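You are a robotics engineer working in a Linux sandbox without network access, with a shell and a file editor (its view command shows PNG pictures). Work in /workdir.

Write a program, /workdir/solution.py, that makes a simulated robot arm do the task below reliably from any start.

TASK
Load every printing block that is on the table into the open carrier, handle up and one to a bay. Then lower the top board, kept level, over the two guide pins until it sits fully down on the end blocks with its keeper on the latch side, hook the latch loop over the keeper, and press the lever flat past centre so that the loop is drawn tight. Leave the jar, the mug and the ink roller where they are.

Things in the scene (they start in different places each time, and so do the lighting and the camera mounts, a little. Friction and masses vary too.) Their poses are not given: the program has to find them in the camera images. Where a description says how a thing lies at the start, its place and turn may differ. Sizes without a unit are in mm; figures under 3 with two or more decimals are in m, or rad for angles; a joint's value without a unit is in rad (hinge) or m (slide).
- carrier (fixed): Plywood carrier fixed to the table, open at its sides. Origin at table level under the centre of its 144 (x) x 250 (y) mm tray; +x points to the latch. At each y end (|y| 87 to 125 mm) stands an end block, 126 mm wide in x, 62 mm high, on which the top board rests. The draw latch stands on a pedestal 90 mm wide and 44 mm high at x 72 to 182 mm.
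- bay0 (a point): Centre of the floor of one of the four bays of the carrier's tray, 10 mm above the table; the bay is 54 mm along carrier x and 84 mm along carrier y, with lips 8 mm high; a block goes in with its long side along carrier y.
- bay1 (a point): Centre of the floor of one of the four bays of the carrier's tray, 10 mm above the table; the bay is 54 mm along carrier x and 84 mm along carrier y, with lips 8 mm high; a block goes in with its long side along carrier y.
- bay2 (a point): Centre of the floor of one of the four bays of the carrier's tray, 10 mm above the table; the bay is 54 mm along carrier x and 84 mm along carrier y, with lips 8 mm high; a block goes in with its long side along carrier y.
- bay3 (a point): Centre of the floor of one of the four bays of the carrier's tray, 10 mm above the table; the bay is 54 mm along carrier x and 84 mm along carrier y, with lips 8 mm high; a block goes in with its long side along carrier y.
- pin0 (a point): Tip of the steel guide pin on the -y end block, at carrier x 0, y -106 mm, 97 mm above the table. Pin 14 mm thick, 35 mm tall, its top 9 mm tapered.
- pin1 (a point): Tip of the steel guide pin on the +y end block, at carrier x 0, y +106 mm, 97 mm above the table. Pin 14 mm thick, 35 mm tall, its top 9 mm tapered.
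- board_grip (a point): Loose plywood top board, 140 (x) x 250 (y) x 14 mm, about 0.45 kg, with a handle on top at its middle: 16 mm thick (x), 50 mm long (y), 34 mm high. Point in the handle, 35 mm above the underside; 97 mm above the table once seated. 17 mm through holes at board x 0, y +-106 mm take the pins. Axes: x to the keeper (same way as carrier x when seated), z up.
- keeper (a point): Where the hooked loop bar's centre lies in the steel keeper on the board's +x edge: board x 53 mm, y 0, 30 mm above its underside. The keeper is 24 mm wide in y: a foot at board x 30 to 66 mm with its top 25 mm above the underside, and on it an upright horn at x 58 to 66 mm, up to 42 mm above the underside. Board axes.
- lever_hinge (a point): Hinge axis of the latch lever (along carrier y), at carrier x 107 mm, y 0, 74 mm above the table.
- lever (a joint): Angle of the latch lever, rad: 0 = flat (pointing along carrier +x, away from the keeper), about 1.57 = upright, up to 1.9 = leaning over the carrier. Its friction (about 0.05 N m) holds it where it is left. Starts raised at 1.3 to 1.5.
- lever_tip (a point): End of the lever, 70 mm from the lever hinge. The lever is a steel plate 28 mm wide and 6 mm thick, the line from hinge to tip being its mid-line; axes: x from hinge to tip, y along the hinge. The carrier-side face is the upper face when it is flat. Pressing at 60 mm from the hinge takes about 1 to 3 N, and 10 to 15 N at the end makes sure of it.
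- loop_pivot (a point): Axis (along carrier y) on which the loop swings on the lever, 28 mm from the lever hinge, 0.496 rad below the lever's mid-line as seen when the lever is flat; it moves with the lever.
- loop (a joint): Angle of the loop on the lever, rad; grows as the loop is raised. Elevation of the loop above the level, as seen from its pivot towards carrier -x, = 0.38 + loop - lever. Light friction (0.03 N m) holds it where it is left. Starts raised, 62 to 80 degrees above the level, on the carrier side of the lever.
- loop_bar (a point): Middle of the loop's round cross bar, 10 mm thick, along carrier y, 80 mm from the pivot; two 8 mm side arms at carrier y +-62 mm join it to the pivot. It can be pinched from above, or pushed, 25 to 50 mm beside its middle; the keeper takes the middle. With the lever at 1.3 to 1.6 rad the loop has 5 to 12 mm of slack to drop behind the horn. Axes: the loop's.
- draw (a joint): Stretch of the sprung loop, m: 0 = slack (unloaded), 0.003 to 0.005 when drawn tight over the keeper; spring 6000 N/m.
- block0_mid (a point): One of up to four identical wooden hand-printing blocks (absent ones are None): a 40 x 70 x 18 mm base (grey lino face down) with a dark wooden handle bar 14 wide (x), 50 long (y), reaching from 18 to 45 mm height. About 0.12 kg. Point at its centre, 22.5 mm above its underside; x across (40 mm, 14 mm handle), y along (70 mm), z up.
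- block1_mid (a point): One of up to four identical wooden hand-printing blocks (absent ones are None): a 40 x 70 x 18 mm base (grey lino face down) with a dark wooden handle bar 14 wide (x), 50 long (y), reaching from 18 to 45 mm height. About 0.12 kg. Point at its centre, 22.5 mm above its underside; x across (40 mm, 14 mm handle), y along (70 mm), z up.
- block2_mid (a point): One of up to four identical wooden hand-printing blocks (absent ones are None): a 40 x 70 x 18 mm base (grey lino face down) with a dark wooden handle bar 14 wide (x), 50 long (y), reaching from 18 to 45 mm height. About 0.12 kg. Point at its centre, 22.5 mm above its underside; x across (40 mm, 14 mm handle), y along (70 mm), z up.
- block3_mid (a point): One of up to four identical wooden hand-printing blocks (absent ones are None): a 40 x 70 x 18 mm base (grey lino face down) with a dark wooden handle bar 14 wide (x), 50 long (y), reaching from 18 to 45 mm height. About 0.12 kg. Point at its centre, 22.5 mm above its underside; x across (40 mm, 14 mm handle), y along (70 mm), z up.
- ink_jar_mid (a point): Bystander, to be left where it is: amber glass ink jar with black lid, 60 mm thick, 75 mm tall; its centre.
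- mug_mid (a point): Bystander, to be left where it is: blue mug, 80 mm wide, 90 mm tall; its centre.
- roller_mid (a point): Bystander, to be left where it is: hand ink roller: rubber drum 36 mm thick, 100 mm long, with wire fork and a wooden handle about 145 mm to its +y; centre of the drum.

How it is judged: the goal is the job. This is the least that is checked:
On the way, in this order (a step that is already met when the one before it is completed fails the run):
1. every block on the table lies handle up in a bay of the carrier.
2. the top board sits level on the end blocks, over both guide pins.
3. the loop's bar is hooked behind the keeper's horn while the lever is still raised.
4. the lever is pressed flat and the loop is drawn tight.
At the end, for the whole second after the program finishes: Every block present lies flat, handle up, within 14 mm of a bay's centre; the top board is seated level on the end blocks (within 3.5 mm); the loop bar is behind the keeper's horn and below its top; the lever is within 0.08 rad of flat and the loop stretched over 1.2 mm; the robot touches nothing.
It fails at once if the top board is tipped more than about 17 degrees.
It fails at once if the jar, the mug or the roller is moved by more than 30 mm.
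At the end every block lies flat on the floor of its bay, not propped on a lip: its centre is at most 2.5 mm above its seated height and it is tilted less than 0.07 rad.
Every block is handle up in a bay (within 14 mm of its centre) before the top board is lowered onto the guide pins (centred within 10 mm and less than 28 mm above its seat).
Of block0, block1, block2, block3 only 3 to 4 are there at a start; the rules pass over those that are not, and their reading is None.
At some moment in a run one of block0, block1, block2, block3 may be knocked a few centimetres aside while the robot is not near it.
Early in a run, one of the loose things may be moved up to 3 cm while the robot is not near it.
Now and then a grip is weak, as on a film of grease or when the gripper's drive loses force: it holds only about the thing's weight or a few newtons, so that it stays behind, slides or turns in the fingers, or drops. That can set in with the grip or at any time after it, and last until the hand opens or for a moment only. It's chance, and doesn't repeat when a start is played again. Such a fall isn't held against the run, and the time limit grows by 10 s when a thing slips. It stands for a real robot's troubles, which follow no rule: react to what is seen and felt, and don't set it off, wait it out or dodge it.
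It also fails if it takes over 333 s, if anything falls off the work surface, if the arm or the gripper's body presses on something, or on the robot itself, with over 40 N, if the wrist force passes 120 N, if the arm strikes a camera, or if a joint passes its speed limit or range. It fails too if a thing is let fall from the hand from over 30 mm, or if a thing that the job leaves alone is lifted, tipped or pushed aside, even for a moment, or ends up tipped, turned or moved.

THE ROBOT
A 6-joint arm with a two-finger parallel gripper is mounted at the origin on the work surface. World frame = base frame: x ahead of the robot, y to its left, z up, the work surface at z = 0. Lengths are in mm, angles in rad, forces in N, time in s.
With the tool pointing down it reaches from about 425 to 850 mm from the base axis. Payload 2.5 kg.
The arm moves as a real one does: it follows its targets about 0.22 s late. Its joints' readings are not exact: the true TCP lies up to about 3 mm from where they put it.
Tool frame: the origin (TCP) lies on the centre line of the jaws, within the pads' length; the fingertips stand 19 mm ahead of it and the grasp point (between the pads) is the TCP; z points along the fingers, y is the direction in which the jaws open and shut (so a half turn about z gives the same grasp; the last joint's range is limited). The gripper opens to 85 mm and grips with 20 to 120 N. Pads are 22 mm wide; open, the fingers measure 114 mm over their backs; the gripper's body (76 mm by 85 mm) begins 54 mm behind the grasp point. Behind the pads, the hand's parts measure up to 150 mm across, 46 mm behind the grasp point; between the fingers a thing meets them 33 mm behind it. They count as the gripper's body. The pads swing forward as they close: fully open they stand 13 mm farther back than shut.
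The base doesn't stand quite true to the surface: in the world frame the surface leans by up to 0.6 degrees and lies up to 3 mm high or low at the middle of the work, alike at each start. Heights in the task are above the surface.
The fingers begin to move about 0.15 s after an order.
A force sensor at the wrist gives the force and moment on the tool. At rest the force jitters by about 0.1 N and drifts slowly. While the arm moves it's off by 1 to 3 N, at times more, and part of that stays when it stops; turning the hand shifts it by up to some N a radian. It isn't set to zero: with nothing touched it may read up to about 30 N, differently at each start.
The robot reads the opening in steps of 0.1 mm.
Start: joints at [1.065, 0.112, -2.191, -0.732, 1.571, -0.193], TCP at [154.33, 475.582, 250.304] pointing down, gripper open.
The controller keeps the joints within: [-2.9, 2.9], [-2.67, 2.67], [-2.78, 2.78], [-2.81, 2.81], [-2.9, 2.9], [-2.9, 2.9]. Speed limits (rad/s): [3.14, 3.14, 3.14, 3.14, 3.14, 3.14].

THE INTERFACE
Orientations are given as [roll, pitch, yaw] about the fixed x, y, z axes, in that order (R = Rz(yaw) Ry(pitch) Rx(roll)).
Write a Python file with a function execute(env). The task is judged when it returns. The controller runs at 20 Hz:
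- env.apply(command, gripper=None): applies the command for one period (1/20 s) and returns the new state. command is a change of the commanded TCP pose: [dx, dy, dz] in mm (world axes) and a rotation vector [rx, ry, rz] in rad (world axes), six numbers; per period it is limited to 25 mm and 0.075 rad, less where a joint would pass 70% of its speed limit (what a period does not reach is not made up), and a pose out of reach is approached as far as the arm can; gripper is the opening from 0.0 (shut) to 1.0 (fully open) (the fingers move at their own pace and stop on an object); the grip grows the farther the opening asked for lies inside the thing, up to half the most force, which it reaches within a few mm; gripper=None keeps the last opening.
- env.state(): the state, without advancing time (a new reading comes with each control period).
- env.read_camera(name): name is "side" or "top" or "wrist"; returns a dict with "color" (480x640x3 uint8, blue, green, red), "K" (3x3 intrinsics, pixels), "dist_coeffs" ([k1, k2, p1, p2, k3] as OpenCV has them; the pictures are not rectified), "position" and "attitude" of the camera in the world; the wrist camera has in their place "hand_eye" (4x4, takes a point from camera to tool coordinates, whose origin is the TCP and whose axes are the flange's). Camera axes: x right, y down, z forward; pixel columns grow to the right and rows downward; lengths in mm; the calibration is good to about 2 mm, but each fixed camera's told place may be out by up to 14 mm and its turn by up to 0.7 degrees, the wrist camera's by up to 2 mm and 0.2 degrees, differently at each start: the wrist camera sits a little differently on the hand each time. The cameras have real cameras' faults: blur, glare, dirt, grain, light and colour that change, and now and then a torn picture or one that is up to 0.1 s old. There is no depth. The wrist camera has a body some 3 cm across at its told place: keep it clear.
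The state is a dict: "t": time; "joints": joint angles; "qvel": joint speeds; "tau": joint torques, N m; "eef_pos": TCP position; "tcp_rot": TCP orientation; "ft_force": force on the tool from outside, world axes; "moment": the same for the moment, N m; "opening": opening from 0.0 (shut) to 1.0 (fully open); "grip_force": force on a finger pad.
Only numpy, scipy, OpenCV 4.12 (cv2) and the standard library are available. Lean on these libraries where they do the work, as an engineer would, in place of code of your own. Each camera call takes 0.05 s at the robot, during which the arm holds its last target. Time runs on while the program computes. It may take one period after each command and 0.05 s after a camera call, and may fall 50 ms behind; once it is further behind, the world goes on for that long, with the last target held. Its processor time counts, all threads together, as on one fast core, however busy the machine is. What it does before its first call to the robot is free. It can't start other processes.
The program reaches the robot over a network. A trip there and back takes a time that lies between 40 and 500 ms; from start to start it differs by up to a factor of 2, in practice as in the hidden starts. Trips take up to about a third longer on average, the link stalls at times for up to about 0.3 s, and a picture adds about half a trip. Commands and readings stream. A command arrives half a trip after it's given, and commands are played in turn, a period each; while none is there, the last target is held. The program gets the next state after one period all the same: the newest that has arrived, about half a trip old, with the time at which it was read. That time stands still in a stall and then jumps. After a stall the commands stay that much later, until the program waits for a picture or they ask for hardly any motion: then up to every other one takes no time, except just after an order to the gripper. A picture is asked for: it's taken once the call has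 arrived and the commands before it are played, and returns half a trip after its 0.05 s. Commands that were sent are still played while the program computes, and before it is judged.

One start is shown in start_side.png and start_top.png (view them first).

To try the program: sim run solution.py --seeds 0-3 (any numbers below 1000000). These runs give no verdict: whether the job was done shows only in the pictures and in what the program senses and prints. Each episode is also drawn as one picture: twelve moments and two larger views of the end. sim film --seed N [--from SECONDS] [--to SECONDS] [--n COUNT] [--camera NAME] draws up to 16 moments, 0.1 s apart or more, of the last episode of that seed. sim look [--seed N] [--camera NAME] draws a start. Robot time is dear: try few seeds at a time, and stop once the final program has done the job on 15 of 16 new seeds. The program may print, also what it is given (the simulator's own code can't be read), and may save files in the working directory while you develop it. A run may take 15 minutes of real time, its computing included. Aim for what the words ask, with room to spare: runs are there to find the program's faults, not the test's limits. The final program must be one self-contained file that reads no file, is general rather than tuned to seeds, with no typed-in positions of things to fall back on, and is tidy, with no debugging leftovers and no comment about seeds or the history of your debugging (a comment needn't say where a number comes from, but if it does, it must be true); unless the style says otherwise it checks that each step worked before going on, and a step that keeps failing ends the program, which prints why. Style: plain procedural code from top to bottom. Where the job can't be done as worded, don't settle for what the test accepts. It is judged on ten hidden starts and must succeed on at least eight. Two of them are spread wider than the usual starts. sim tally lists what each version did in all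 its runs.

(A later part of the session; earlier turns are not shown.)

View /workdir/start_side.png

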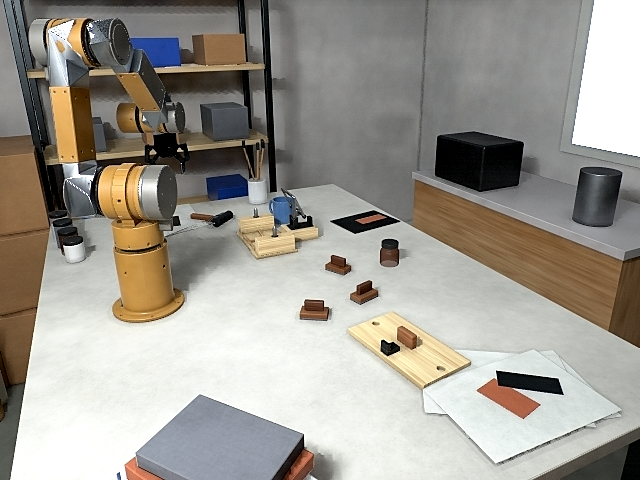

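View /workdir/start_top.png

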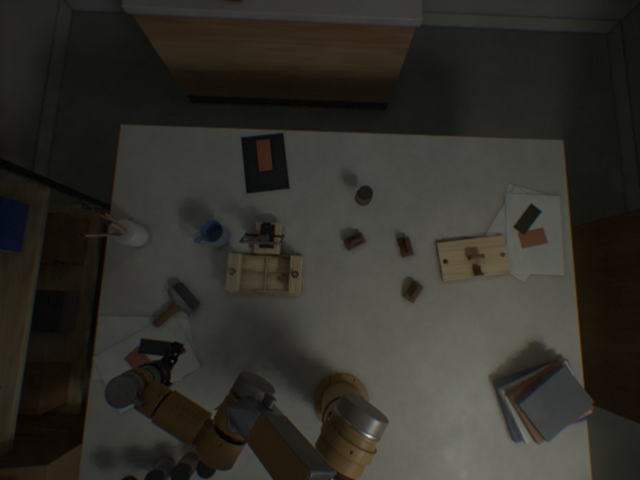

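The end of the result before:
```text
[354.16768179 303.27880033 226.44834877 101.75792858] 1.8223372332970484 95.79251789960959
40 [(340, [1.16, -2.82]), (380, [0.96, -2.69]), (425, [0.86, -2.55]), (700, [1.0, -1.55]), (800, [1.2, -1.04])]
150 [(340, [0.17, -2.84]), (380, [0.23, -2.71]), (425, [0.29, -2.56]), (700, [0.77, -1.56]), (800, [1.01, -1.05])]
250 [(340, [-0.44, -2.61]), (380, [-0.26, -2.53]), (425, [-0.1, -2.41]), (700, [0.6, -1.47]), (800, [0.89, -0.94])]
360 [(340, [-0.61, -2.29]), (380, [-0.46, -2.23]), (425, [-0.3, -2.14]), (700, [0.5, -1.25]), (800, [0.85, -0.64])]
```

```bash
cd /workdir; cat > solution.py <<'E'
"""Load the printing blocks into the carrier, seat the top board on its pins and close the draw latch.

The top camera finds things roughly. The wrist camera then fits their edges from the hand
orientation in which they are handled, and the force sensor confirms each contact.
Poses are 4x4 matrices, lengths mm, boxes (x0, x1, y0, y1, z0, z1).
"""
import cv2
import numpy as np
from scipy.optimize import least_squares
from scipy.spatial.transform import Rotation

cv2.setNumThreads(1)

PERIOD = 0.05
FULL_OPENING = 85.0
NEAREST_REACH = 400.0   # free moves bend outward to stay this far from the base axis
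HOVER = 152.0           # TCP height at which a held block clears the pins and the bystanders
BLOCK_GRIP, BLOCK_GAP = 43.0, 36.0   # TCP height above the underside, jaw gap for the approach
BOARD_GRIP, BOARD_GAP = 39.0, 28.0
FINGERTIP = 19.0
PAD_HALF_WIDTH = 11.0

# Carrier frame.
BAYS = [(30, 45), (30, -45), (-30, 45), (-30, -45)]   # latch side first: the hand enters over the other two
BAY_FLOOR, SEAT, PIN_TIP, HOOKED_BAR = 10.0, 62.0, 97.0, 92.0
HINGE = np.array([107.0, 0.0, 74.0])
RAISED_LATCH = (78, 135, -68, 68, 44, 181)
PEDESTAL = (72, 190, -50, 50)
TRAY = (-72, 72, -125, 125)

# Appearance from above: patches of (x0, x1, y0, y1, warmth, darkness).
CARRIER_LOOK = [(-70, 70, -125, 125, 1, 0.1), (70, 182, -45, 45, 1, 0.1), (92, 165, -22, 22, 0, 1),
                (95, 120, -66, 66, 0, 0.7), (-11, 11, 95, 117, 0.2, 0.8), (-11, 11, -117, -95, 0.2, 0.8)]
BOARD_LOOK = [(-70, 70, -125, 125, 1, 0), (-9, 9, -26, 26, 1, 0.7), (30, 68, -14, 14, 0, 1),
              (-8, 8, 98, 114, 0.5, 0.8), (-8, 8, -114, -98, 0.5, 0.8)]
BLOCK_LOOK = [(-20, 20, -35, 35, 1, 1)]


# ---------------------------------------------------------------- geometry

def pose(x, y, z, yaw=0.0, pitch=0.0, roll=0.0):
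    T = np.eye(4)
    T[:3, :3] = Rotation.from_euler("xyz", [roll, pitch, yaw]).as_matrix()
    T[:3, 3] = x, y, z
    return T


def tool(x, y, z, yaw):
    """Tool pose pointing straight down."""
    return pose(x, y, z, yaw, 0.0, np.pi)


def place(T, points):
    return np.asarray(points, float) @ T[:3, :3].T + T[:3, 3]


def relative(A, B):
    """B in the frame of A."""
    return np.linalg.inv(A) @ B


def raised(T, dz):
    return pose(0, 0, dz) @ T


def heading(T):
    return np.arctan2(T[1, 0], T[0, 0])


def tilt(T):
    return np.arccos(np.clip(T[2, 2], -1, 1))


def levelled(T):
    return pose(*T[:3, 3], heading(T))


def wrap(angle, period=2 * np.pi):
    return (angle + period / 2) % period - period / 2


def difference(A, B):
    """Shift and rotation vector, in world axes, that take B to A."""
    return np.r_[A[:3, 3] - B[:3, 3], Rotation.from_matrix(A[:3, :3] @ B[:3, :3].T).as_rotvec()]


def inside(T, points, box, margin=0.0):
    p = place(np.linalg.inv(T), points)[..., :len(box) // 2]
    return np.all((p > np.array(box[0::2]) - margin) & (p < np.array(box[1::2]) + margin), axis=-1)


def corners(box):
    return np.array([(x, y, z) for x in box[:2] for y in box[2:4] for z in box[4:]], float)


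def ray(angle):
    """Direction in the carrier's x-z plane."""
    return np.stack([np.cos(angle), np.zeros_like(angle), np.sin(angle)], -1)


def loop_pivot(lever):
    return HINGE + 28 * ray(lever - 0.496)


def loop_bar(lever, elevation):
    return loop_pivot(lever) + 80 * ray(np.pi - elevation)


# ---------------------------------------------------------------- edge models

def box_edges(box, spacing):
    """Rows of (point, tangent) along the twelve edges of a box."""
    lo, hi = np.reshape(box, (3, 2)).T
    rows = []
    for axis in range(3):
        a, b = (axis + 1) % 3, (axis + 2) % 3
        n = int((hi[axis] - lo[axis]) / spacing)
        for u in lo[a], hi[a]:
            for v in lo[b], hi[b]:
                edge = np.zeros((n, 6))
                edge[:, axis] = np.linspace(lo[axis], hi[axis], n + 2)[1:-1]
                edge[:, a], edge[:, b], edge[:, 3 + axis] = u, v, 1
                rows.append(edge)
    return np.vstack(rows)


def ring_edges(y, z, radius):
    a = np.linspace(0, 2 * np.pi, 40, endpoint=False)
    c, s, zero = np.cos(a), np.sin(a), np.zeros_like(a)
    return np.column_stack([radius * c, y + radius * s, z + zero, -s, c, zero])


def make_model(boxes, spacing, rings=(), screens=()):
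    """Edges of boxes and rings; screens only hide what lies behind them."""
    edges = [box_edges(box, spacing) for box in boxes] + [ring_edges(*ring) for ring in rings]
    return {"edges": np.vstack(edges), "solids": [*boxes, *screens]}


CARRIER = make_model(
    [(*TRAY, 0, 10), (-63, 63, 87, 125, 10, 62), (-63, 63, -125, -87, 10, 62), (72, 182, -45, 45, 0, 44),
     (-3, 3, -87, 87, 10, 18), (-57, 57, -3, 3, 10, 18)], 8,
    rings=[(-106, 62.5, 12), (106, 62.5, 12)],
    screens=[(-7, 7, -113, -99, 62, 97), (-7, 7, 99, 113, 62, 97), (90, 180, -25, 25, 44, 80)])
BOARD = make_model(
    [(-70, 70, -125, 125, 0, 14), (-8, 8, -25, 25, 14, 48), (30, 66, -12, 12, 14, 25), (58, 66, -12, 12, 25, 42)], 4,
    rings=[(-106, 14, 8.5), (106, 14, 8.5)])
BLOCK = make_model([(-20, 20, -35, 35, 0, 18), (-7, 7, -25, 25, 18, 45)], 3)

# Outline of the fingers, knuckles, gripper body and wrist camera in the tool frame.
HAND_POINTS = np.vstack([corners(box) for box in [
    (-11, 11, -33, 33, -15, 19), (-16, 16, -66, 66, -90, -55), (-38, 38, -42, 42, -120, -54),
    (66, 100, -38, -4, -140, -106)]])


# ---------------------------------------------------------------- vision

def project(view, points):
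    q = (points - view["T"][:3, 3]) @ view["T"][:3, :3]
    depth = np.maximum(q[..., 2], 1)
    x, y = q[..., 0] / depth, q[..., 1] / depth
    k1, k2, p1, p2, k3 = view["dist"]
    r2 = np.minimum(x * x + y * y, 2.0)
    radial = 1 + r2 * (k1 + r2 * (k2 + r2 * k3))
    u = x * radial + 2 * p1 * x * y + p2 * (r2 + 2 * x * x)
    v = y * radial + 2 * p2 * x * y + p1 * (r2 + 2 * y * y)
    K = view["K"]
    return np.stack([K[0, 0] * u + K[0, 2], K[1, 1] * v + K[1, 2]], -1)


def ground_grid(x0, x1, y0, y1):
    """Points 5 mm apart at about the mid height of the loose things."""
    X, Y = np.meshgrid(np.arange(x0, x1, 5.0), np.arange(y0, y1, 5.0), indexing="ij")
    return np.stack([X, Y, np.full(X.shape, 23.0)], -1)


def plan_features(view, grid):
    """Warmth of colour and local darkness, each about 0..1, on a ground grid."""
    uv = project(view, grid).astype(np.float32)
    plan = cv2.remap(view["image"], uv, None, cv2.INTER_LINEAR, borderMode=cv2.BORDER_REPLICATE)
    b, g, r = cv2.split(plan / np.maximum(np.median(plan.reshape(-1, 3), axis=0), 1))
    grey = (b + g + r) / 3
    warm = np.clip((r - b) / (grey + 0.15), -0.05, 0.35) / 0.35
    around = cv2.morphologyEx(cv2.GaussianBlur(grey, (0, 0), 1), cv2.MORPH_CLOSE, np.ones((17, 17)))
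    return warm, np.clip(1 - grey / (around + 0.02), 0, 0.6) / 0.6


def match(features, patches, angles):
    """Best correlation with a turned template at each grid point, and the angle that gave it."""
    half = int(max(np.hypot(max(-p[0], p[1]), max(-p[2], p[3])) for p in patches) / 5) + 3
    X, Y = np.meshgrid(*[np.arange(-half, half + 1) * 5.0] * 2, indexing="ij")
    padded = cv2.copyMakeBorder(np.dstack(features), half, half, half, half, cv2.BORDER_CONSTANT)
    scores = []
    for a in angles:
        x, y = X * np.cos(a) + Y * np.sin(a), Y * np.cos(a) - X * np.sin(a)
        template = np.zeros(X.shape + (2,), np.float32)
        for x0, x1, y0, y1, *value in patches:
            template[(x >= x0) & (x <= x1) & (y >= y0) & (y <= y1)] = value
        scores.append(cv2.matchTemplate(padded, cv2.GaussianBlur(template, (0, 0), 0.8), cv2.TM_CCOEFF_NORMED))
    return np.max(scores, axis=0), angles[np.argmax(scores, axis=0)]


def within_reach(grid):
    radius = np.hypot(grid[..., 0], grid[..., 1])
    return (radius > 360) & (radius < 860)


def spot(view, look, avoid=None):
    """Rough pose of the carrier or the board in a top picture, and how well it matched."""
    grid = ground_grid(200, 950, -750, 750)
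    score, angle = match(plan_features(view, grid), look, np.radians(np.arange(-180, 180, 6.0)))
    score *= within_reach(grid)
    if avoid is not None:
        score *= ~inside(avoid, grid, TRAY, 50)
    best = np.unravel_index(np.argmax(score), score.shape)
    return pose(*grid[best][:2], 0, angle[best]), score[best]


def spot_blocks(view, grid, least, keep_out=()):
    """Rough poses of block-like patches, best first."""
    warm, dark = plan_features(view, grid)
    score, angle = match([warm * np.minimum(3 * dark, 1), dark], BLOCK_LOOK, np.radians(np.arange(0, 180, 12.0)))
    uv = project(view, grid)
    score *= within_reach(grid) & np.all((uv > 0) & (uv < (640, 480)), axis=-1)
    score *= (cv2.blur(warm, (5, 5)) > 0.2) & (cv2.blur(dark, (5, 5)) > 0.3)
    for T, box in keep_out:
        score *= ~inside(T, grid, box)
    spots = []
    while score.max() > least:
        best = np.unravel_index(np.argmax(score), score.shape)
        spots.append(pose(*grid[best][:2], 0, angle[best]))
        score *= np.linalg.norm(grid - grid[best], axis=-1) > 45
    return spots


def hidden(eye, points, T, solids):
    """Which points have one of the boxes between them and the eye."""
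    inverse = np.linalg.inv(T)
    p = place(inverse, points)[:, None]
    d = place(inverse, eye) - p
    d[np.abs(d) < 1e-6] = 1e-6
    solids = np.asarray(solids, float)
    t0, t1 = (solids[:, 0::2] + 0.2 - p) / d, (solids[:, 1::2] - 0.2 - p) / d
    enter, leave = np.minimum(t0, t1).max(-1), np.maximum(t0, t1).min(-1)
    return ((enter < leave) & (leave > 0)).any(1)


def visible_edges(view, model, T, others=()):
    """Model edges that are in the picture and not behind the hand, the thing itself or the others."""
    points = place(T, model["edges"][:, :3])
    uv = project(view, points)
    seen = np.all((uv > 6) & (uv < (634, 474)), axis=1)
    gap, tip = FULL_OPENING / 2 * view["opening"] - 2, FINGERTIP + 2 - 13 * view["opening"] ** 2
    hand = [(-13, 13, gap, gap + 17, -35, tip), (-13, 13, -gap - 17, -gap, -35, tip),
            (-20, 20, gap - 8, 78, -100, tip - 45), (-20, 20, -78, 8 - gap, -100, tip - 45)]
    for frame, solids in [(view["tool"], hand), (T, model["solids"]), *others]:
        seen &= ~hidden(view["T"][:3, 3], points, frame, solids)
    return model["edges"][seen]


def unit_normals(along):
    return along[..., ::-1] * (1, -1) / (np.linalg.norm(along, axis=-1, keepdims=True) + 1e-9)


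def image_edges(view, edges, T):
    uv = project(view, place(T, edges[:, :3]))
    return uv, unit_normals(project(view, place(T, edges[:, :3] + edges[:, 3:])) - uv)


def contrast(view, blur, uv, normals):
    """Strength of the step in brightness and warmth across the given image directions."""
    if blur not in view["gradients"]:
        b, g, r = cv2.split(cv2.GaussianBlur(view["image"], (0, 0), blur))
        level = (b + g + r) / 3 + 0.35 * np.median(g[:300:4, ::4]) + 1
        f = cv2.merge([np.log(level), 1.2 * (r - b) / level]) * np.float32(np.hypot(blur, 1.2) / 8)
        view["gradients"][blur] = np.dstack([cv2.Sobel(f, -1, 1, 0), cv2.Sobel(f, -1, 0, 1)])
    g = cv2.remap(view["gradients"][blur], uv.astype(np.float32), None, cv2.INTER_LINEAR)
    nx, ny = normals[..., :1], normals[..., 1:]
    across = np.linalg.norm(g[..., :2] * nx + g[..., 2:] * ny, axis=-1)
    along = np.linalg.norm(g[..., :2] * ny - g[..., 2:] * nx, axis=-1)
    return np.maximum(across - along, 0)


def search(view, model, T, reach, turns, others=()):
    """Pose near T, shifted and turned on the level, whose edges best meet those in the picture."""
    edges = visible_edges(view, model, T, others)
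    if len(edges) < 20:
        return T
    edges = edges[::len(edges) // 150 + 1]
    steps = np.arange(-reach, reach + 1, 2.0)
    shifts = np.array([(x, y, 0) for x in steps for y in steps])
    best_score, best = -1, T
    for turn in turns:
        turned = pose(*T[:3, 3], turn) @ pose(*-T[:3, 3]) @ T
        uv = project(view, place(turned, edges[:, :3]) + shifts[:, None])
        score = np.tanh(contrast(view, 2.0, uv, image_edges(view, edges, turned)[1]) / 0.08).mean(1)
        if score.max() > best_score:
            best_score, best = score.max(), pose(*shifts[score.argmax()]) @ turned
    return best


def nearest_edges(view, uv, normals, reach):
    """Offset along each normal to the best picture edge within reach pixels, and its weight."""
    offsets = np.arange(-reach, reach + 0.1, 0.5)
    c = contrast(view, 1.0, uv[:, None] + offsets[:, None] * normals[:, None], normals[:, None])
    peaks = (c[:, 1:-1] >= c[:, :-2]) & (c[:, 1:-1] > c[:, 2:])
    k = np.argmax(peaks * c[:, 1:-1] * np.exp(-(offsets[1:-1] / reach) ** 2), axis=1) + 1
    left, mid, right = (c[np.arange(len(c)), k + i] for i in (-1, 0, 1))
    fine = np.clip(0.25 * (right - left) / np.maximum(2 * mid - left - right, 1e-6), -0.25, 0.25)
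    return offsets[k] + fine, np.tanh(mid / 0.08) * peaks.any(1)


def fit(view, model, T, spread, others=()):
    """Refine T on the picture's edges; spread is its doubt in (x, y, z, yaw, pitch, roll).

    Returns the pose and its support, the share of the visible edges that the picture bears out.
    """
    def moved(x):
        return T @ pose(*(x * spread))

    def misses(x):
        return ((project(view, place(moved(x), edges[:, :3])) - found) * normals).sum(1)

    def residuals(x):
        r = misses(x)
        return np.r_[np.sign(r) * np.sqrt(weight * np.log1p((3 * r / reach) ** 2)), 2 * x]

    x = np.zeros(6)
    for reach in 8, 5, 3, 3:
        edges = visible_edges(view, model, moved(x), others)
        if len(edges) < 30:
            return T, 0.0
        uv, normals = image_edges(view, edges, moved(x))
        offset, weight = nearest_edges(view, uv, normals, reach)
        found = uv + offset[:, None] * normals
        x = least_squares(residuals, x, max_nfev=8, ftol=1e-3).x
    return moved(x), np.mean(weight * (np.abs(misses(x)) < 1.5))


def best_fit(view, model, starts, spread, others=()):
    return max((fit(view, model, T, spread, others) for T in starts), key=lambda result: result[1])


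def rod_score(view, carrier, a, b, radius):
    """Mean edge strength along both outlines of the rods from a to b."""
    a, b = place(carrier, a)[:, None], place(carrier, b)[:, None]
    axis = a + np.linspace(0, 1, 6)[:, None] * (b - a)
    side = np.cross(b - a, axis - view["T"][:3, 3])
    side *= radius / np.linalg.norm(side, axis=-1, keepdims=True)
    normals = unit_normals(project(view, b) - project(view, a))
    outlines = np.concatenate([axis + side, axis - side], axis=1)
    return np.tanh(contrast(view, 1.5, project(view, outlines), normals) / 0.12).mean(1)


def read_latch(view, carrier):
    """Lever angle, loop elevation and their support, from the pivot rod, the bar and the side arms."""
    lever, elevation = (a.ravel() for a in np.meshgrid(np.arange(-0.04, 1.92, 0.02), np.arange(-0.5, 1.8, 0.015)))
    possible = loop_bar(lever, elevation)[:, 2] > HOOKED_BAR - 10
    lever, elevation = lever[possible], elevation[possible]
    pivot, bar = loop_pivot(lever), loop_bar(lever, elevation)
    score = 0
    for y in np.array([[0, -1, 0], [0, 1, 0]]):
        score += rod_score(view, carrier, pivot + 20 * y, pivot + 54 * y, 4)
        score += rod_score(view, carrier, bar + 16 * y, bar + 56 * y, 5)
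        score += rod_score(view, carrier, 0.8 * pivot + 0.2 * bar + 62 * y, 0.1 * pivot + 0.9 * bar + 62 * y, 4)
    best = np.argmax(score)
    return lever[best], elevation[best], score[best] / 6


# ---------------------------------------------------------------- motion

def measured(arm):
    return pose(*arm["state"]["eef_pos"], *arm["state"]["tcp_rot"][::-1])


def force(arm):
    return np.asarray(arm["state"]["ft_force"], float)


def jaw_gap(arm):
    return FULL_OPENING * arm["state"]["opening"]


def step(arm, target=None, gap=None):
    """One control period towards a new target pose, or holding the last one."""
    target = arm["target"] if target is None else target
    arm["state"] = arm["env"].apply(difference(target, arm["target"]), None if gap is None else gap / FULL_OPENING)
    arm["target"] = target


def neutral_yaw(T):
    """Tool yaw that puts the last joint near the middle of its range."""
    return np.arctan2(T[1, 3], T[0, 3]) - 0.2


def segment(start, goal, speed):
    """One pose per period from start to goal, eased, turning the way the last joint allows."""
    ends = []
    for T in start, goal:
        roll, pitch, yaw = Rotation.from_matrix((T @ tool(0, 0, 0, 0))[:3, :3]).as_euler("xyz")
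        ends.append(np.r_[T[:3, 3], neutral_yaw(T) + wrap(yaw - neutral_yaw(T)), pitch, roll + np.pi])
    change = ends[1] - ends[0]
    duration = 1.5 * max(np.linalg.norm(change[:3]) / speed, np.linalg.norm(change[3:]) / 1.1)
    nearest = min(NEAREST_REACH, *(np.hypot(*end[:2]) for end in ends))
    u = np.linspace(0, 1, int(duration / PERIOD) + 3)[1:, None]
    rows = ends[0] + u * u * (3 - 2 * u) * change
    rows[:, :2] *= np.maximum(1, nearest / np.hypot(rows[:, :1], rows[:, 1:2]))
    return [pose(*row) for row in rows]


def move(arm, goal, speed=280.0):
    for T in segment(arm["target"], goal, speed):
        step(arm, T)


def wait_until(arm, done, seconds):
    """Hold still until done() is true; seconds are counted on the readings' clock, which stops in a stall."""
    until = arm["state"]["t"] + seconds
    while not done() and arm["state"]["t"] < until:
        step(arm)
    return done()


def pause(arm, seconds):
    wait_until(arm, lambda: False, seconds)


def settle(arm):
    """Wait in free space for the arm to arrive; make up any motion that the controller dropped."""
    def arrived():
        d = difference(measured(arm), goal)
        return np.linalg.norm(d[:3]) < 0.35 and np.linalg.norm(d[3:]) < 0.002

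    goal = arm["target"]
    for _ in range(3):
        if wait_until(arm, arrived, 1.8):
            pause(arm, 0.1)
            return
        wait_until(arm, lambda: np.abs(arm["state"]["qvel"]).max() < 0.005, 2.0)
        arm["target"] = measured(arm)
        move(arm, goal)
    raise RuntimeError(f"the arm cannot reach {goal[:3, 3].round()}")


def latch_hits(carrier, path, points):
    return sum(inside(carrier, place(T, points), RAISED_LATCH, 6).sum() for T in path)


def travel(arm, goal, carrier, load=(), speed=280.0):
    """Free move by the lowest route that keeps the hand and its load (tool-frame points) off the latch."""
    start, points = arm["target"], np.vstack([HAND_POINTS, np.reshape(load, (-1, 3))])
    gate = carrier @ pose(-12, np.copysign(215, relative(carrier, start)[1, 3]), 0)
    gate = pose(*(gate[:2, 3] - goal[:2, 3]), 0) @ goal
    routes = [[goal]]
    if np.hypot(*gate[:2, 3]) > NEAREST_REACH and inside(carrier, goal[:3, 3], TRAY):
        routes.append([gate, goal])
    for height in 205, 240:
        routes.append([raised(T, max(0, height - T[2, 3])) for T in (start, goal)] + [goal])
    for route in routes:
        path = [T for a, b in zip([start] + route, route) for T in segment(a, b, speed)]
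        if not latch_hits(carrier, path[::2], points):
            break
    for T in path:
        step(arm, T)
    settle(arm)


def follow(arm, path, limit, rest):
    """Play a path until the force differs from rest by limit; there, stop where the hand is and return True."""
    for T in path:
        step(arm, T)
        if np.linalg.norm(force(arm) - rest) > limit:
            step(arm, measured(arm))
            return True
    return False


def feel_down(arm, depth, limit, rest, speed=4.0):
    """Creep down by at most depth; True if something was met."""
    start = arm["target"]
    path = [raised(start, -d) for d in np.arange(0, depth, speed * PERIOD)]
    return follow(arm, path + path[-1:] * 16, limit, rest)


def set_gap(arm, gap):
    step(arm, gap=gap)
    wait_until(arm, lambda: abs(jaw_gap(arm) - gap) < 1.5, 3.0)


def clamp(arm, width):
    """Shut the jaws; True if they stopped on something of about this width."""
    step(arm, gap=0.0)
    wait_until(arm, lambda: jaw_gap(arm) < width - 5 or arm["state"]["grip_force"] > 20, 2.0)
    pause(arm, 0.25)
    return holding(arm, width)


def holding(arm, width):
    return abs(jaw_gap(arm) - width) < 4


def picture(arm, name="wrist"):
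    camera = arm["env"].read_camera(name)
    arm["state"] = arm["env"].state()
    hand = measured(arm)
    T = hand @ camera["hand_eye"] if name == "wrist" else pose(*camera["position"], *camera["attitude"][::-1])
    return {"image": camera["color"].astype(np.float32), "K": camera["K"], "dist": camera["dist_coeffs"], "T": T,
            "tool": hand, "opening": arm["state"]["opening"], "gradients": {}}


def report(arm, text):
    print(f"{arm['state']['t']:6.1f} s  {text}")


# ---------------------------------------------------------------- finding things

def survey(arm):
    """Rough poses of the carrier, the board and the blocks from the top camera."""
    for _ in range(4):
        view = picture(arm, "top")
        carrier, carrier_score = spot(view, CARRIER_LOOK)
        board, board_score = spot(view, BOARD_LOOK, carrier)
        if min(carrier_score, board_score) > 0.5:
            keep_out = [(carrier, TRAY), (carrier, PEDESTAL), (board, TRAY)]
            return carrier, board, spot_blocks(view, ground_grid(200, 950, -750, 750), 0.82, keep_out)
    raise RuntimeError("the top camera does not show the carrier and the board")


def locate(arm, model, rough, viewpoint, carrier, name):
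    """Pose of the carrier or the board, fitted from a viewpoint given in its own frame."""
    for _ in range(3):
        travel(arm, levelled(rough) @ viewpoint, carrier)
        view = picture(arm)
        T = search(view, model, rough, 40, np.arange(-0.125, 0.13, 0.025))
        T, support = fit(view, model, T, (10, 10, 6, 0.1, 0.004, 0.004))
        if support > 0.4 and np.linalg.norm(difference(T, rough)[:2]) < 30:
            return levelled(T)
        if support > 0.25:
            rough = levelled(T)
    raise RuntimeError(f"the wrist camera cannot make out the {name}")


def blocks_in_view(view, carrier, board):
    """Fitted poses of the blocks that a wrist picture shows on the table."""
    x, y = view["tool"][:2, 3]
    keep_out = [(carrier, TRAY), (carrier, PEDESTAL), (board, TRAY)]
    blocks = []
    for T in spot_blocks(view, ground_grid(x - 300, x + 300, y - 300, y + 300), 0.5, keep_out)[:6]:
        T = search(view, BLOCK, raised(T, carrier[2, 3]), 14, np.arange(-0.3, 0.31, 0.06))
        T, support = fit(view, BLOCK, T, (5, 5, 1.5, 0.1, 0.005, 0.005))
        if support > 0.33:
            blocks.append(levelled(T))
    return blocks


def distance(A, B):
    return np.linalg.norm(A[:2, 3] - B[:2, 3])


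def sweep(arm, carrier, board):
    """Look over the table between the carrier and the board for blocks."""
    first, last = (np.arctan2(T[1, 3], T[0, 3]) for T in (carrier, board))
    blocks = []
    for radius, share in (690, 0.33), (490, 0.33), (490, 0.7), (690, 0.7):
        azimuth = first + share * (last - first)
        travel(arm, tool(radius * np.cos(azimuth), radius * np.sin(azimuth), 350, azimuth), carrier)
        for T in blocks_in_view(picture(arm), carrier, board):
            if all(distance(T, other) > 30 for other in blocks):
                blocks.append(T)
    return blocks


def in_hand(arm, model, held):
    """Pose of the held thing in the tool frame, seen afresh, or None if it cannot be made out."""
    view = picture(arm)
    spread = (2, 2, 2, 0.02, 0.02, 0.02)
    T, support = fit(view, model, view["tool"] @ held, spread)
    if support < 0.45:
        slips = [view["tool"] @ pose(0, 0, slide, 0, turn) @ held
                 for slide in (0, 6, 12, 18) for turn in (-0.24, -0.12, 0, 0.12, 0.24)]
        T, support = best_fit(view, model, slips, (2, 4, 4, 0.02, 0.02, 0.08))
    DBG('in_hand', view, model, T, support, relative(held, relative(view["tool"], T)))
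    return relative(view["tool"], T) if support > 0.3 else None


# ---------------------------------------------------------------- blocks

def block_grasp(block, carrier):
    """Of the two grasps across the handle, the one clear of the latch that needs less turning."""
    def cost(grasp):
        hits = latch_hits(carrier, [raised(grasp, dz) for dz in range(0, 120, 15)], HAND_POINTS)
        wound_up = abs(wrap(heading(grasp) - neutral_yaw(grasp))) > 2.55
        return 100 * wound_up + hits + abs(wrap(heading(grasp) - heading(carrier) - 1.2))

    x, y, z = place(block, (0, 0, BLOCK_GRIP))
    return min((tool(x, y, z, heading(block) + turn) for turn in (-np.pi / 2, np.pi / 2)), key=cost)


def above(grasp, carrier, load=()):
    """Lowest pose over a grasp from which the hand can look and travel."""
    points = np.vstack([HAND_POINTS, np.reshape(load, (-1, 3))])
    for height in HOVER, 205, 240:
        T = raised(grasp, height - grasp[2, 3])
        if not latch_hits(carrier, [T], points):
            break
    return T


def look_at_block(arm, rough, carrier, board):
    """Close look for a block near a rough pose; returns it, or None, and the other blocks seen."""
    for _ in range(3):
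        grasp = block_grasp(rough, carrier)
        travel(arm, above(grasp, carrier), carrier)
        blocks = sorted(blocks_in_view(picture(arm), carrier, board), key=lambda T: distance(T, rough))
        if not blocks or distance(blocks[0], rough) > 90:
            return None
        if distance(blocks[0], rough) < 35:
            break
        rough = blocks[0]
    return blocks[0]


def pick_block(arm, block, carrier):
    """Lift a block by its handle; returns its pose in the tool frame, or None."""
    grasp = block_grasp(block, carrier)
    top = above(grasp, carrier)
    if abs(wrap(heading(top) - heading(arm["target"]))) > 0.3:
        travel(arm, top, carrier)
    move(arm, raised(grasp, 45))
    move(arm, grasp, 90)
    settle(arm)
    gripped = clamp(arm, 14)
    if not gripped:
        set_gap(arm, BLOCK_GAP)
    move(arm, top, 200)
    return relative(grasp, block) if gripped else None


def set_block(arm, held, bay, carrier):
    """Carry the held block to a bay and set it down; False if it was lost on the way."""
    x, y = bay
    lane = min(x, -8)
    held = tool(0, 0, 0, 0) @ pose(0, 0, -BLOCK_GRIP, np.pi / 2)
    hover = carrier @ tool(lane, y, HOVER - carrier[2, 3], np.pi / 2)
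    travel(arm, hover, carrier, place(held, corners(BLOCK["solids"][0])))
    held = in_hand(arm, BLOCK, held) if holding(arm, 14) else None
    if held is None:
        return False
    base = place(tool(0, 0, 0, np.pi / 2) @ held, corners(BLOCK["solids"][0]))
    goal = carrier @ tool(x - base[:, 0].mean(), y - base[:, 1].mean(), BAY_FLOOR - base[:, 2].min(), np.pi / 2)
    if x > 0:
        move(arm, raised(carrier @ pose(-24, 0, 0) @ relative(carrier, goal), 20), 150)
    move(arm, raised(goal, 16), 150)
    move(arm, raised(goal, 4.5), 40)
    rest = force(arm)
    feel_down(arm, 10, 5, rest)
    DBG('set', relative(goal, measured(arm))[:3, 3], force(arm) - rest)
    set_gap(arm, BLOCK_GAP)
    down = relative(carrier, arm["target"])
    if x > 0:
        move(arm, carrier @ pose(-6, 0, 25) @ down, 80)
        move(arm, carrier @ pose(-30, 0, 35) @ down, 150)
    move(arm, hover)
    settle(arm)
    return True


def block_in_bay(view, bay, carrier):
    """Whether the picture shows a block lying flat between the lips of the bay."""
    others = [(carrier, CARRIER["solids"])]
    centre = carrier @ pose(*bay, BAY_FLOOR)
    T = search(view, BLOCK, centre, 10, (-0.08, -0.04, 0, 0.04, 0.08), others)
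    T, support = fit(view, BLOCK, T, (4, 4, 2, 0.05, 0.03, 0.03), others)
    DBG('bay', view, BLOCK, T, support, relative(centre, T))
    return support > 0.33 and inside(centre, place(T, corners(BLOCK["solids"][0])), (-27, 27, -42, 42, -6, 24), 1).all()


def load_blocks(arm, carrier, board, spots):
    free, swept, failures = list(BAYS), False, 0
    set_gap(arm, BLOCK_GAP)
    while free and (spots or not swept):
        if not spots:
            spots, swept = sweep(arm, carrier, board), True
            continue
        block = look_at_block(arm, spots.pop(0), carrier, board)
        if block is None:
            continue
        swept = False
        held = pick_block(arm, block, carrier)
        if held is not None and set_block(arm, held, free[0], carrier) and block_in_bay(picture(arm), free[0], carrier):
            report(arm, f"block set in the bay at {free.pop(0)}")
            continue
        report(arm, "a block did not reach its bay")
        set_gap(arm, BLOCK_GAP)
        failures += 1
        if failures > 4:
            raise RuntimeError("blocks keep failing to reach their bays")


# ---------------------------------------------------------------- top board

def lower_onto_pins(arm, seated):
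    """Lower the held board to its seat, yielding sideways to the pins; returns how far above it stopped."""
    rest = force(arm)
    bottom = seated[2, 3] - 5
    for _ in range(400):
        load = force(arm) - rest
        lag = difference(measured(arm), arm["target"])
        if load[2] > 14:
            step(arm, measured(arm))
            break
        give = 0.1 * lag * (np.hypot(*load[:2]) > 4)
        T = raised(arm["target"], max(-5 * PERIOD, bottom - arm["target"][2, 3]))
        step(arm, pose(*(T[:3, 3] + (give[0], give[1], 0)), give[5]) @ pose(*-T[:3, 3]) @ T)
        if _ % 8 == 0: DBG('pin', relative(seated, measured(arm))[:3, 3], load)
    return measured(arm)[2, 3] - seated[2, 3]


def fit_board(arm, carrier, board):
    board = locate(arm, BOARD, board, tool(0, 10, 262, np.pi / 2), carrier, "top board")
    grasp = board @ tool(0, 0, BOARD_GRIP, np.pi / 2)
    step(arm, gap=BOARD_GAP)
    move(arm, raised(grasp, 45))
    move(arm, grasp, 70)
    settle(arm)
    if not clamp(arm, 16):
        raise RuntimeError("no board")
    held = relative(grasp, board)
    move(arm, raised(grasp, 125), 150)
    seat = carrier @ pose(0, 0, SEAT)
    outline = place(held, BOARD["edges"][::6, :3])
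    travel(arm, carrier @ pose(-3, 0, 125) @ np.linalg.inv(held), carrier, outline, 220)
    held = in_hand(arm, BOARD, held)
    seated = seat @ np.linalg.inv(held)
    move(arm, raised(seated, PIN_TIP - SEAT + 5), 60)
    settle(arm)
    short = lower_onto_pins(arm, seated)
    report(arm, f"board stopped {short:.1f} above its seat")
    set_gap(arm, BOARD_GAP)
    move(arm, raised(arm["target"], 130))


# ---------------------------------------------------------------- latch

def look_at_latch(arm, carrier):
    travel(arm, carrier @ tool(62, -20, 235, 0), carrier)
    view = picture(arm)
    board, support = fit(view, BOARD, search(view, BOARD, carrier @ pose(0, 0, SEAT), 6, (0,)), (3, 3, 3, 0.02, 0.01, 0.01))
    DBG('board', view, BOARD, board, support, relative(carrier, board))
    frame = pose(*board[:2, 3], carrier[2, 3], heading(carrier))
    lever, elevation, support = read_latch(view, frame)
    DBG('latch', view, frame, lever, elevation, support)
    return frame, lever, elevation


def fingertip_at(carrier, point):
    """Tool pose, jaws along the carrier's y, with the middle of the shut fingertips at a carrier point."""
    return carrier @ tool(point[0], point[1], point[2] + FINGERTIP, 0)


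def hook_loop(arm, carrier, lever, elevation):
    beside = np.array([0, -35, 0])
    handover = np.radians(45)
    if elevation > handover + 0.1:
        behind = beside + (5 + PAD_HALF_WIDTH, 0, -9)
        first = loop_bar(lever, elevation) + behind + (7, 0, 0)
        move(arm, fingertip_at(carrier, first + (0, 0, 30)))
        move(arm, fingertip_at(carrier, first), 80)
        move(arm, fingertip_at(carrier, first - (7, 0, 0)), 40)
        arc = [fingertip_at(carrier, loop_bar(lever, e) + behind) for e in np.arange(elevation, handover, -0.018)]
        follow(arm, arc, 15, force(arm))
        move(arm, fingertip_at(carrier, loop_bar(lever, handover) + behind + (5, 0, 24)), 80)
        elevation = handover
    on_top = beside + (0, 0, 5)
    move(arm, fingertip_at(carrier, loop_bar(lever, elevation) + on_top + (0, 0, 10)), 80)
    settle(arm)
    rest = force(arm)
    last = np.arcsin((HOOKED_BAR + 5 - loop_pivot(lever)[2]) / 80)
    arc = [fingertip_at(carrier, loop_bar(lever, e) + on_top) for e in np.arange(elevation, last, -0.018)]
    move(arm, arc[0], 40)
    blocked = follow(arm, arc, 12, rest) 
    met = blocked or feel_down(arm, 10, 5, rest)
    DBG('hook', blocked, met, relative(carrier, measured(arm))[:3, 3] - (0, 0, 24), force(arm) - rest)
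    move(arm, raised(arm["target"], 70))


def press_lever(arm, carrier, lever):
    def on_lever(angle):
        return fingertip_at(carrier, HINGE + 58 * ray(angle) + 3 * ray(angle + np.pi / 2) - (PAD_HALF_WIDTH, 0, 0))

    start = min(lever, 1.5) + 0.2
    move(arm, raised(on_lever(start), 40))
    move(arm, on_lever(start), 80)
    settle(arm)
    rest = force(arm)
    blocked = follow(arm, [on_lever(a) for a in np.r_[np.arange(start, 0.4, -0.025), np.arange(0.4, 0.09, -0.012)]], 20, rest)
    met = blocked or feel_down(arm, 11, 11, rest)
    DBG('press', blocked, met, relative(carrier, measured(arm))[:3, 3] - (0, 0, 22), force(arm) - rest)
    move(arm, raised(arm["target"], 70))


def close_latch(arm, carrier):
    step(arm, gap=FULL_OPENING)
    frame, lever, elevation = look_at_latch(arm, carrier)
    set_gap(arm, 0)
    hook_loop(arm, frame, lever, elevation)
    step(arm, gap=FULL_OPENING)
    frame, lever, elevation = look_at_latch(arm, carrier)
    set_gap(arm, 0)
    press_lever(arm, frame, lever)
    step(arm, gap=FULL_OPENING)
    look_at_latch(arm, carrier)


def execute(env):
    arm = {"env": env, "state": env.state()}
    arm["target"] = measured(arm)
    try:
        carrier, board, spots = survey(arm)
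        carrier = locate(arm, CARRIER, carrier, tool(15, 20, 290, np.pi / 2), carrier, "carrier")
        carrier = locate(arm, CARRIER, carrier, tool(0, 35, 235, np.pi / 2), carrier, "carrier")
        DBG('carrier', carrier[:3, 3], heading(carrier))
        load_blocks(arm, carrier, board, spots)
        fit_board(arm, carrier, board)
        close_latch(arm, carrier)
    except RuntimeError as error:
        report(arm, f"stopped: {error}")
E
cat > dbg.py <<'E'

import pickle, os, time, traceback
np.set_printoptions(precision=2, suppress=True, linewidth=200)
_LOG = []; _VIEWS = []; _ARM = [None]
def _desc(T): return np.r_[T[:3,3],np.degrees(Rotation.from_matrix(T[:3,:3]).as_euler('xyz')[::-1])]
def DBG(tag, *a):
    vi = [i for i,v in enumerate(_VIEWS) if any(x is v for x in a)]
    out = []
    for x in a:
        if isinstance(x, dict): continue
        out.append(_desc(x) if getattr(x,'shape',None)==(4,4) else (round(float(x),2) if isinstance(x,float) else x))
    print('   %.1f'%_ARM[0]['state']['t'], tag, vi or '', *out)
    if vi: _LOG.append((tag, vi[0], [ ('BLOCK' if x is BLOCK else 'BOARD' if x is BOARD else 'CARRIER') if isinstance(x,dict) else x for x in a[1:]]))
_picture = picture
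def picture(arm, name='wrist'):
    _ARM[0] = arm; v = _picture(arm, name); v['t'] = arm['state']['t']; _VIEWS.append(v); return v
_execute = execute
def execute(env):
    try: _execute(env)
    except Exception: print(traceback.format_exc())
    tag = 'd/r_%d' % (_VIEWS[0]['T'][0,3]*1000 % 100000)
    for v in _VIEWS: v['image'] = v['image'].astype(np.uint8); v['gradients'] = {}
    pickle.dump((_VIEWS, _LOG), open(tag + '.pkl', 'wb')); print('saved', tag)
E
cat > show.py <<'E'
import sys,pickle
from solution import *
V,L=pickle.load(open(f'd/r_{sys.argv[1]}.pkl','rb'))
idx=[int(a) for a in sys.argv[2:]] or range(len(V))
o=[]
for i in idx:
    v=V[i];im=v['image'].copy()
    for tag,k,a in L:
        if k!=i: continue
        if tag=='latch':
            C,l,e=a[:3];p,b=loop_pivot(l),loop_bar(l,e);y=np.array([0,62,0])
            cv2.polylines(im,[project(v,place(C,[p+y,p-y,b-y,b+y])).round().astype(np.int32)],True,(0,0,255))
        elif a[1] is not None:
            m,T=globals()[a[0]],a[1]
            for u in project(v,place(T,visible_edges(v,m,T)[:,:3])): cv2.circle(im,tuple(u.round().astype(int).tolist()),1,(0,255,0),-1)
    cv2.putText(im,f"{i} t={v['t']:.1f}",(5,25),0,.8,(0,0,255),2);o.append(im)
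n=3 if len(o)<=12 else 5
while len(o)%n:o.append(o[0]*0)
m=np.vstack([np.hstack(o[i:i+n]) for i in range(0,len(o),n)])
cv2.imwrite('m.png',m if n==3 else cv2.resize(m,None,fx=.62,fy=.62,interpolation=cv2.INTER_AREA))
E
cat solution.py dbg.py > dev.py; time sim run dev.py --seeds 0
```

```text
seed 0: ran (112.71 s, 3.5 s of it while the program computed)
  peaks (forces smoothed over 0.04 s; joint_speed as a share of its limit): {'wrist_N': 13.35, 'joint_speed': 0.43}
  printed:
       9.0 carrier  [533.89 253.54   4.69] -0.11
       22.4 in_hand [4] [531.18 298.83 106.88 174.36   0.33   0.87] 0.72 [-0.43  0.26 -2.12  0.55  0.33  0.87]
       26.8 set  [0.28 0.6  3.07] [-2.05 -1.75  5.97]
       30.9 bay [5] [571.51 297.9   14.96  -5.72  -2.57   1.78] 0.59 [ 2.62  3.15  0.28  0.47 -2.57  1.78]
      30.9 s  block set in the bay at (30, 45)
       47.5 in_hand [7] [520.34 201.9  111.43 174.04   0.02  13.18] 0.56 [-0.11  7.8   2.44  0.22  0.02 13.18]
       52.8 set  [0.01 0.   5.26] [-0.24 -0.08 -0.81]
       56.3 bay [8] [559.75 203.    16.12  -5.43  -2.44  -0.49] 0.41 [ 1.15 -2.46  1.43  0.76 -2.44 -0.49]
      56.3 s  block set in the bay at (30, -45)
       69.8 in_hand [11] [509.22 302.13 108.44 174.16   0.48  -1.13] 0.53 [-0.25 -0.65 -0.56  0.35  0.48 -1.13]
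       73.4 set  [0.32 0.55 1.62] [-2.69 -1.42  6.37]
       76.4 bay [12] [510.8  301.81  13.63  -5.91  -0.76   0.25] 0.68 [ 1.85  0.5  -1.06  0.28 -0.76  0.25]
      76.4 s  block set in the bay at (-30, 45)
       87.2 in_hand [14] [498.98 211.57 106.42 173.76   0.7    0.09] 0.49 [ 0.18  0.44 -2.57 -0.05  0.7   0.08]
       90.4 set  [0.23 0.49 0.29] [-1.89 -1.31  5.86]
       93.2 bay [15] [501.28 212.21  14.68  -5.77  -0.29   0.41] 0.55 [ 2.03  0.4  -0.01  0.42 -0.29  0.41]
      93.2 s  block set in the bay at (-30, -45)
       110.8 in_hand [17] [530.92 256.82 107.39  -5.54   0.52   5.9 ] 0.18 [ -0.31   2.98 -22.3    0.64   0.52   5.91]
    Traceback (most recent call last):
    ValueError: not enough values to unpack (expected 2, got 0)
    
    During handling of the above exception, another exception occurred:
    
    Traceback (most recent call last):
      File "/workdir/dev.py", line 845, in execute
        try: _execute(env)
             ~~~~~~~~^^^^^
      File "/workdir/dev.py", line 823, in execute
        fit_board(arm, carrier, board)
        ~~~~~~~~~^^^^^^^^^^^^^^^^^^^^^
      File "/workdir/dev.py", line 733, in fit_board
        seated = seat @ np.linalg.inv(held)
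                        ~~~~~~~~~~~~~^^^^^^
    numpy.linalg.LinAlgError: 0-dimensional array given. Array must be at least two-dimensional
    
    saved d/r_75409
seed 0 drawn, picture: /workdir/pics/film_6_0.png
1 run

real	1m42.415s
user	0m0.023s
sys	0m0.013s
```

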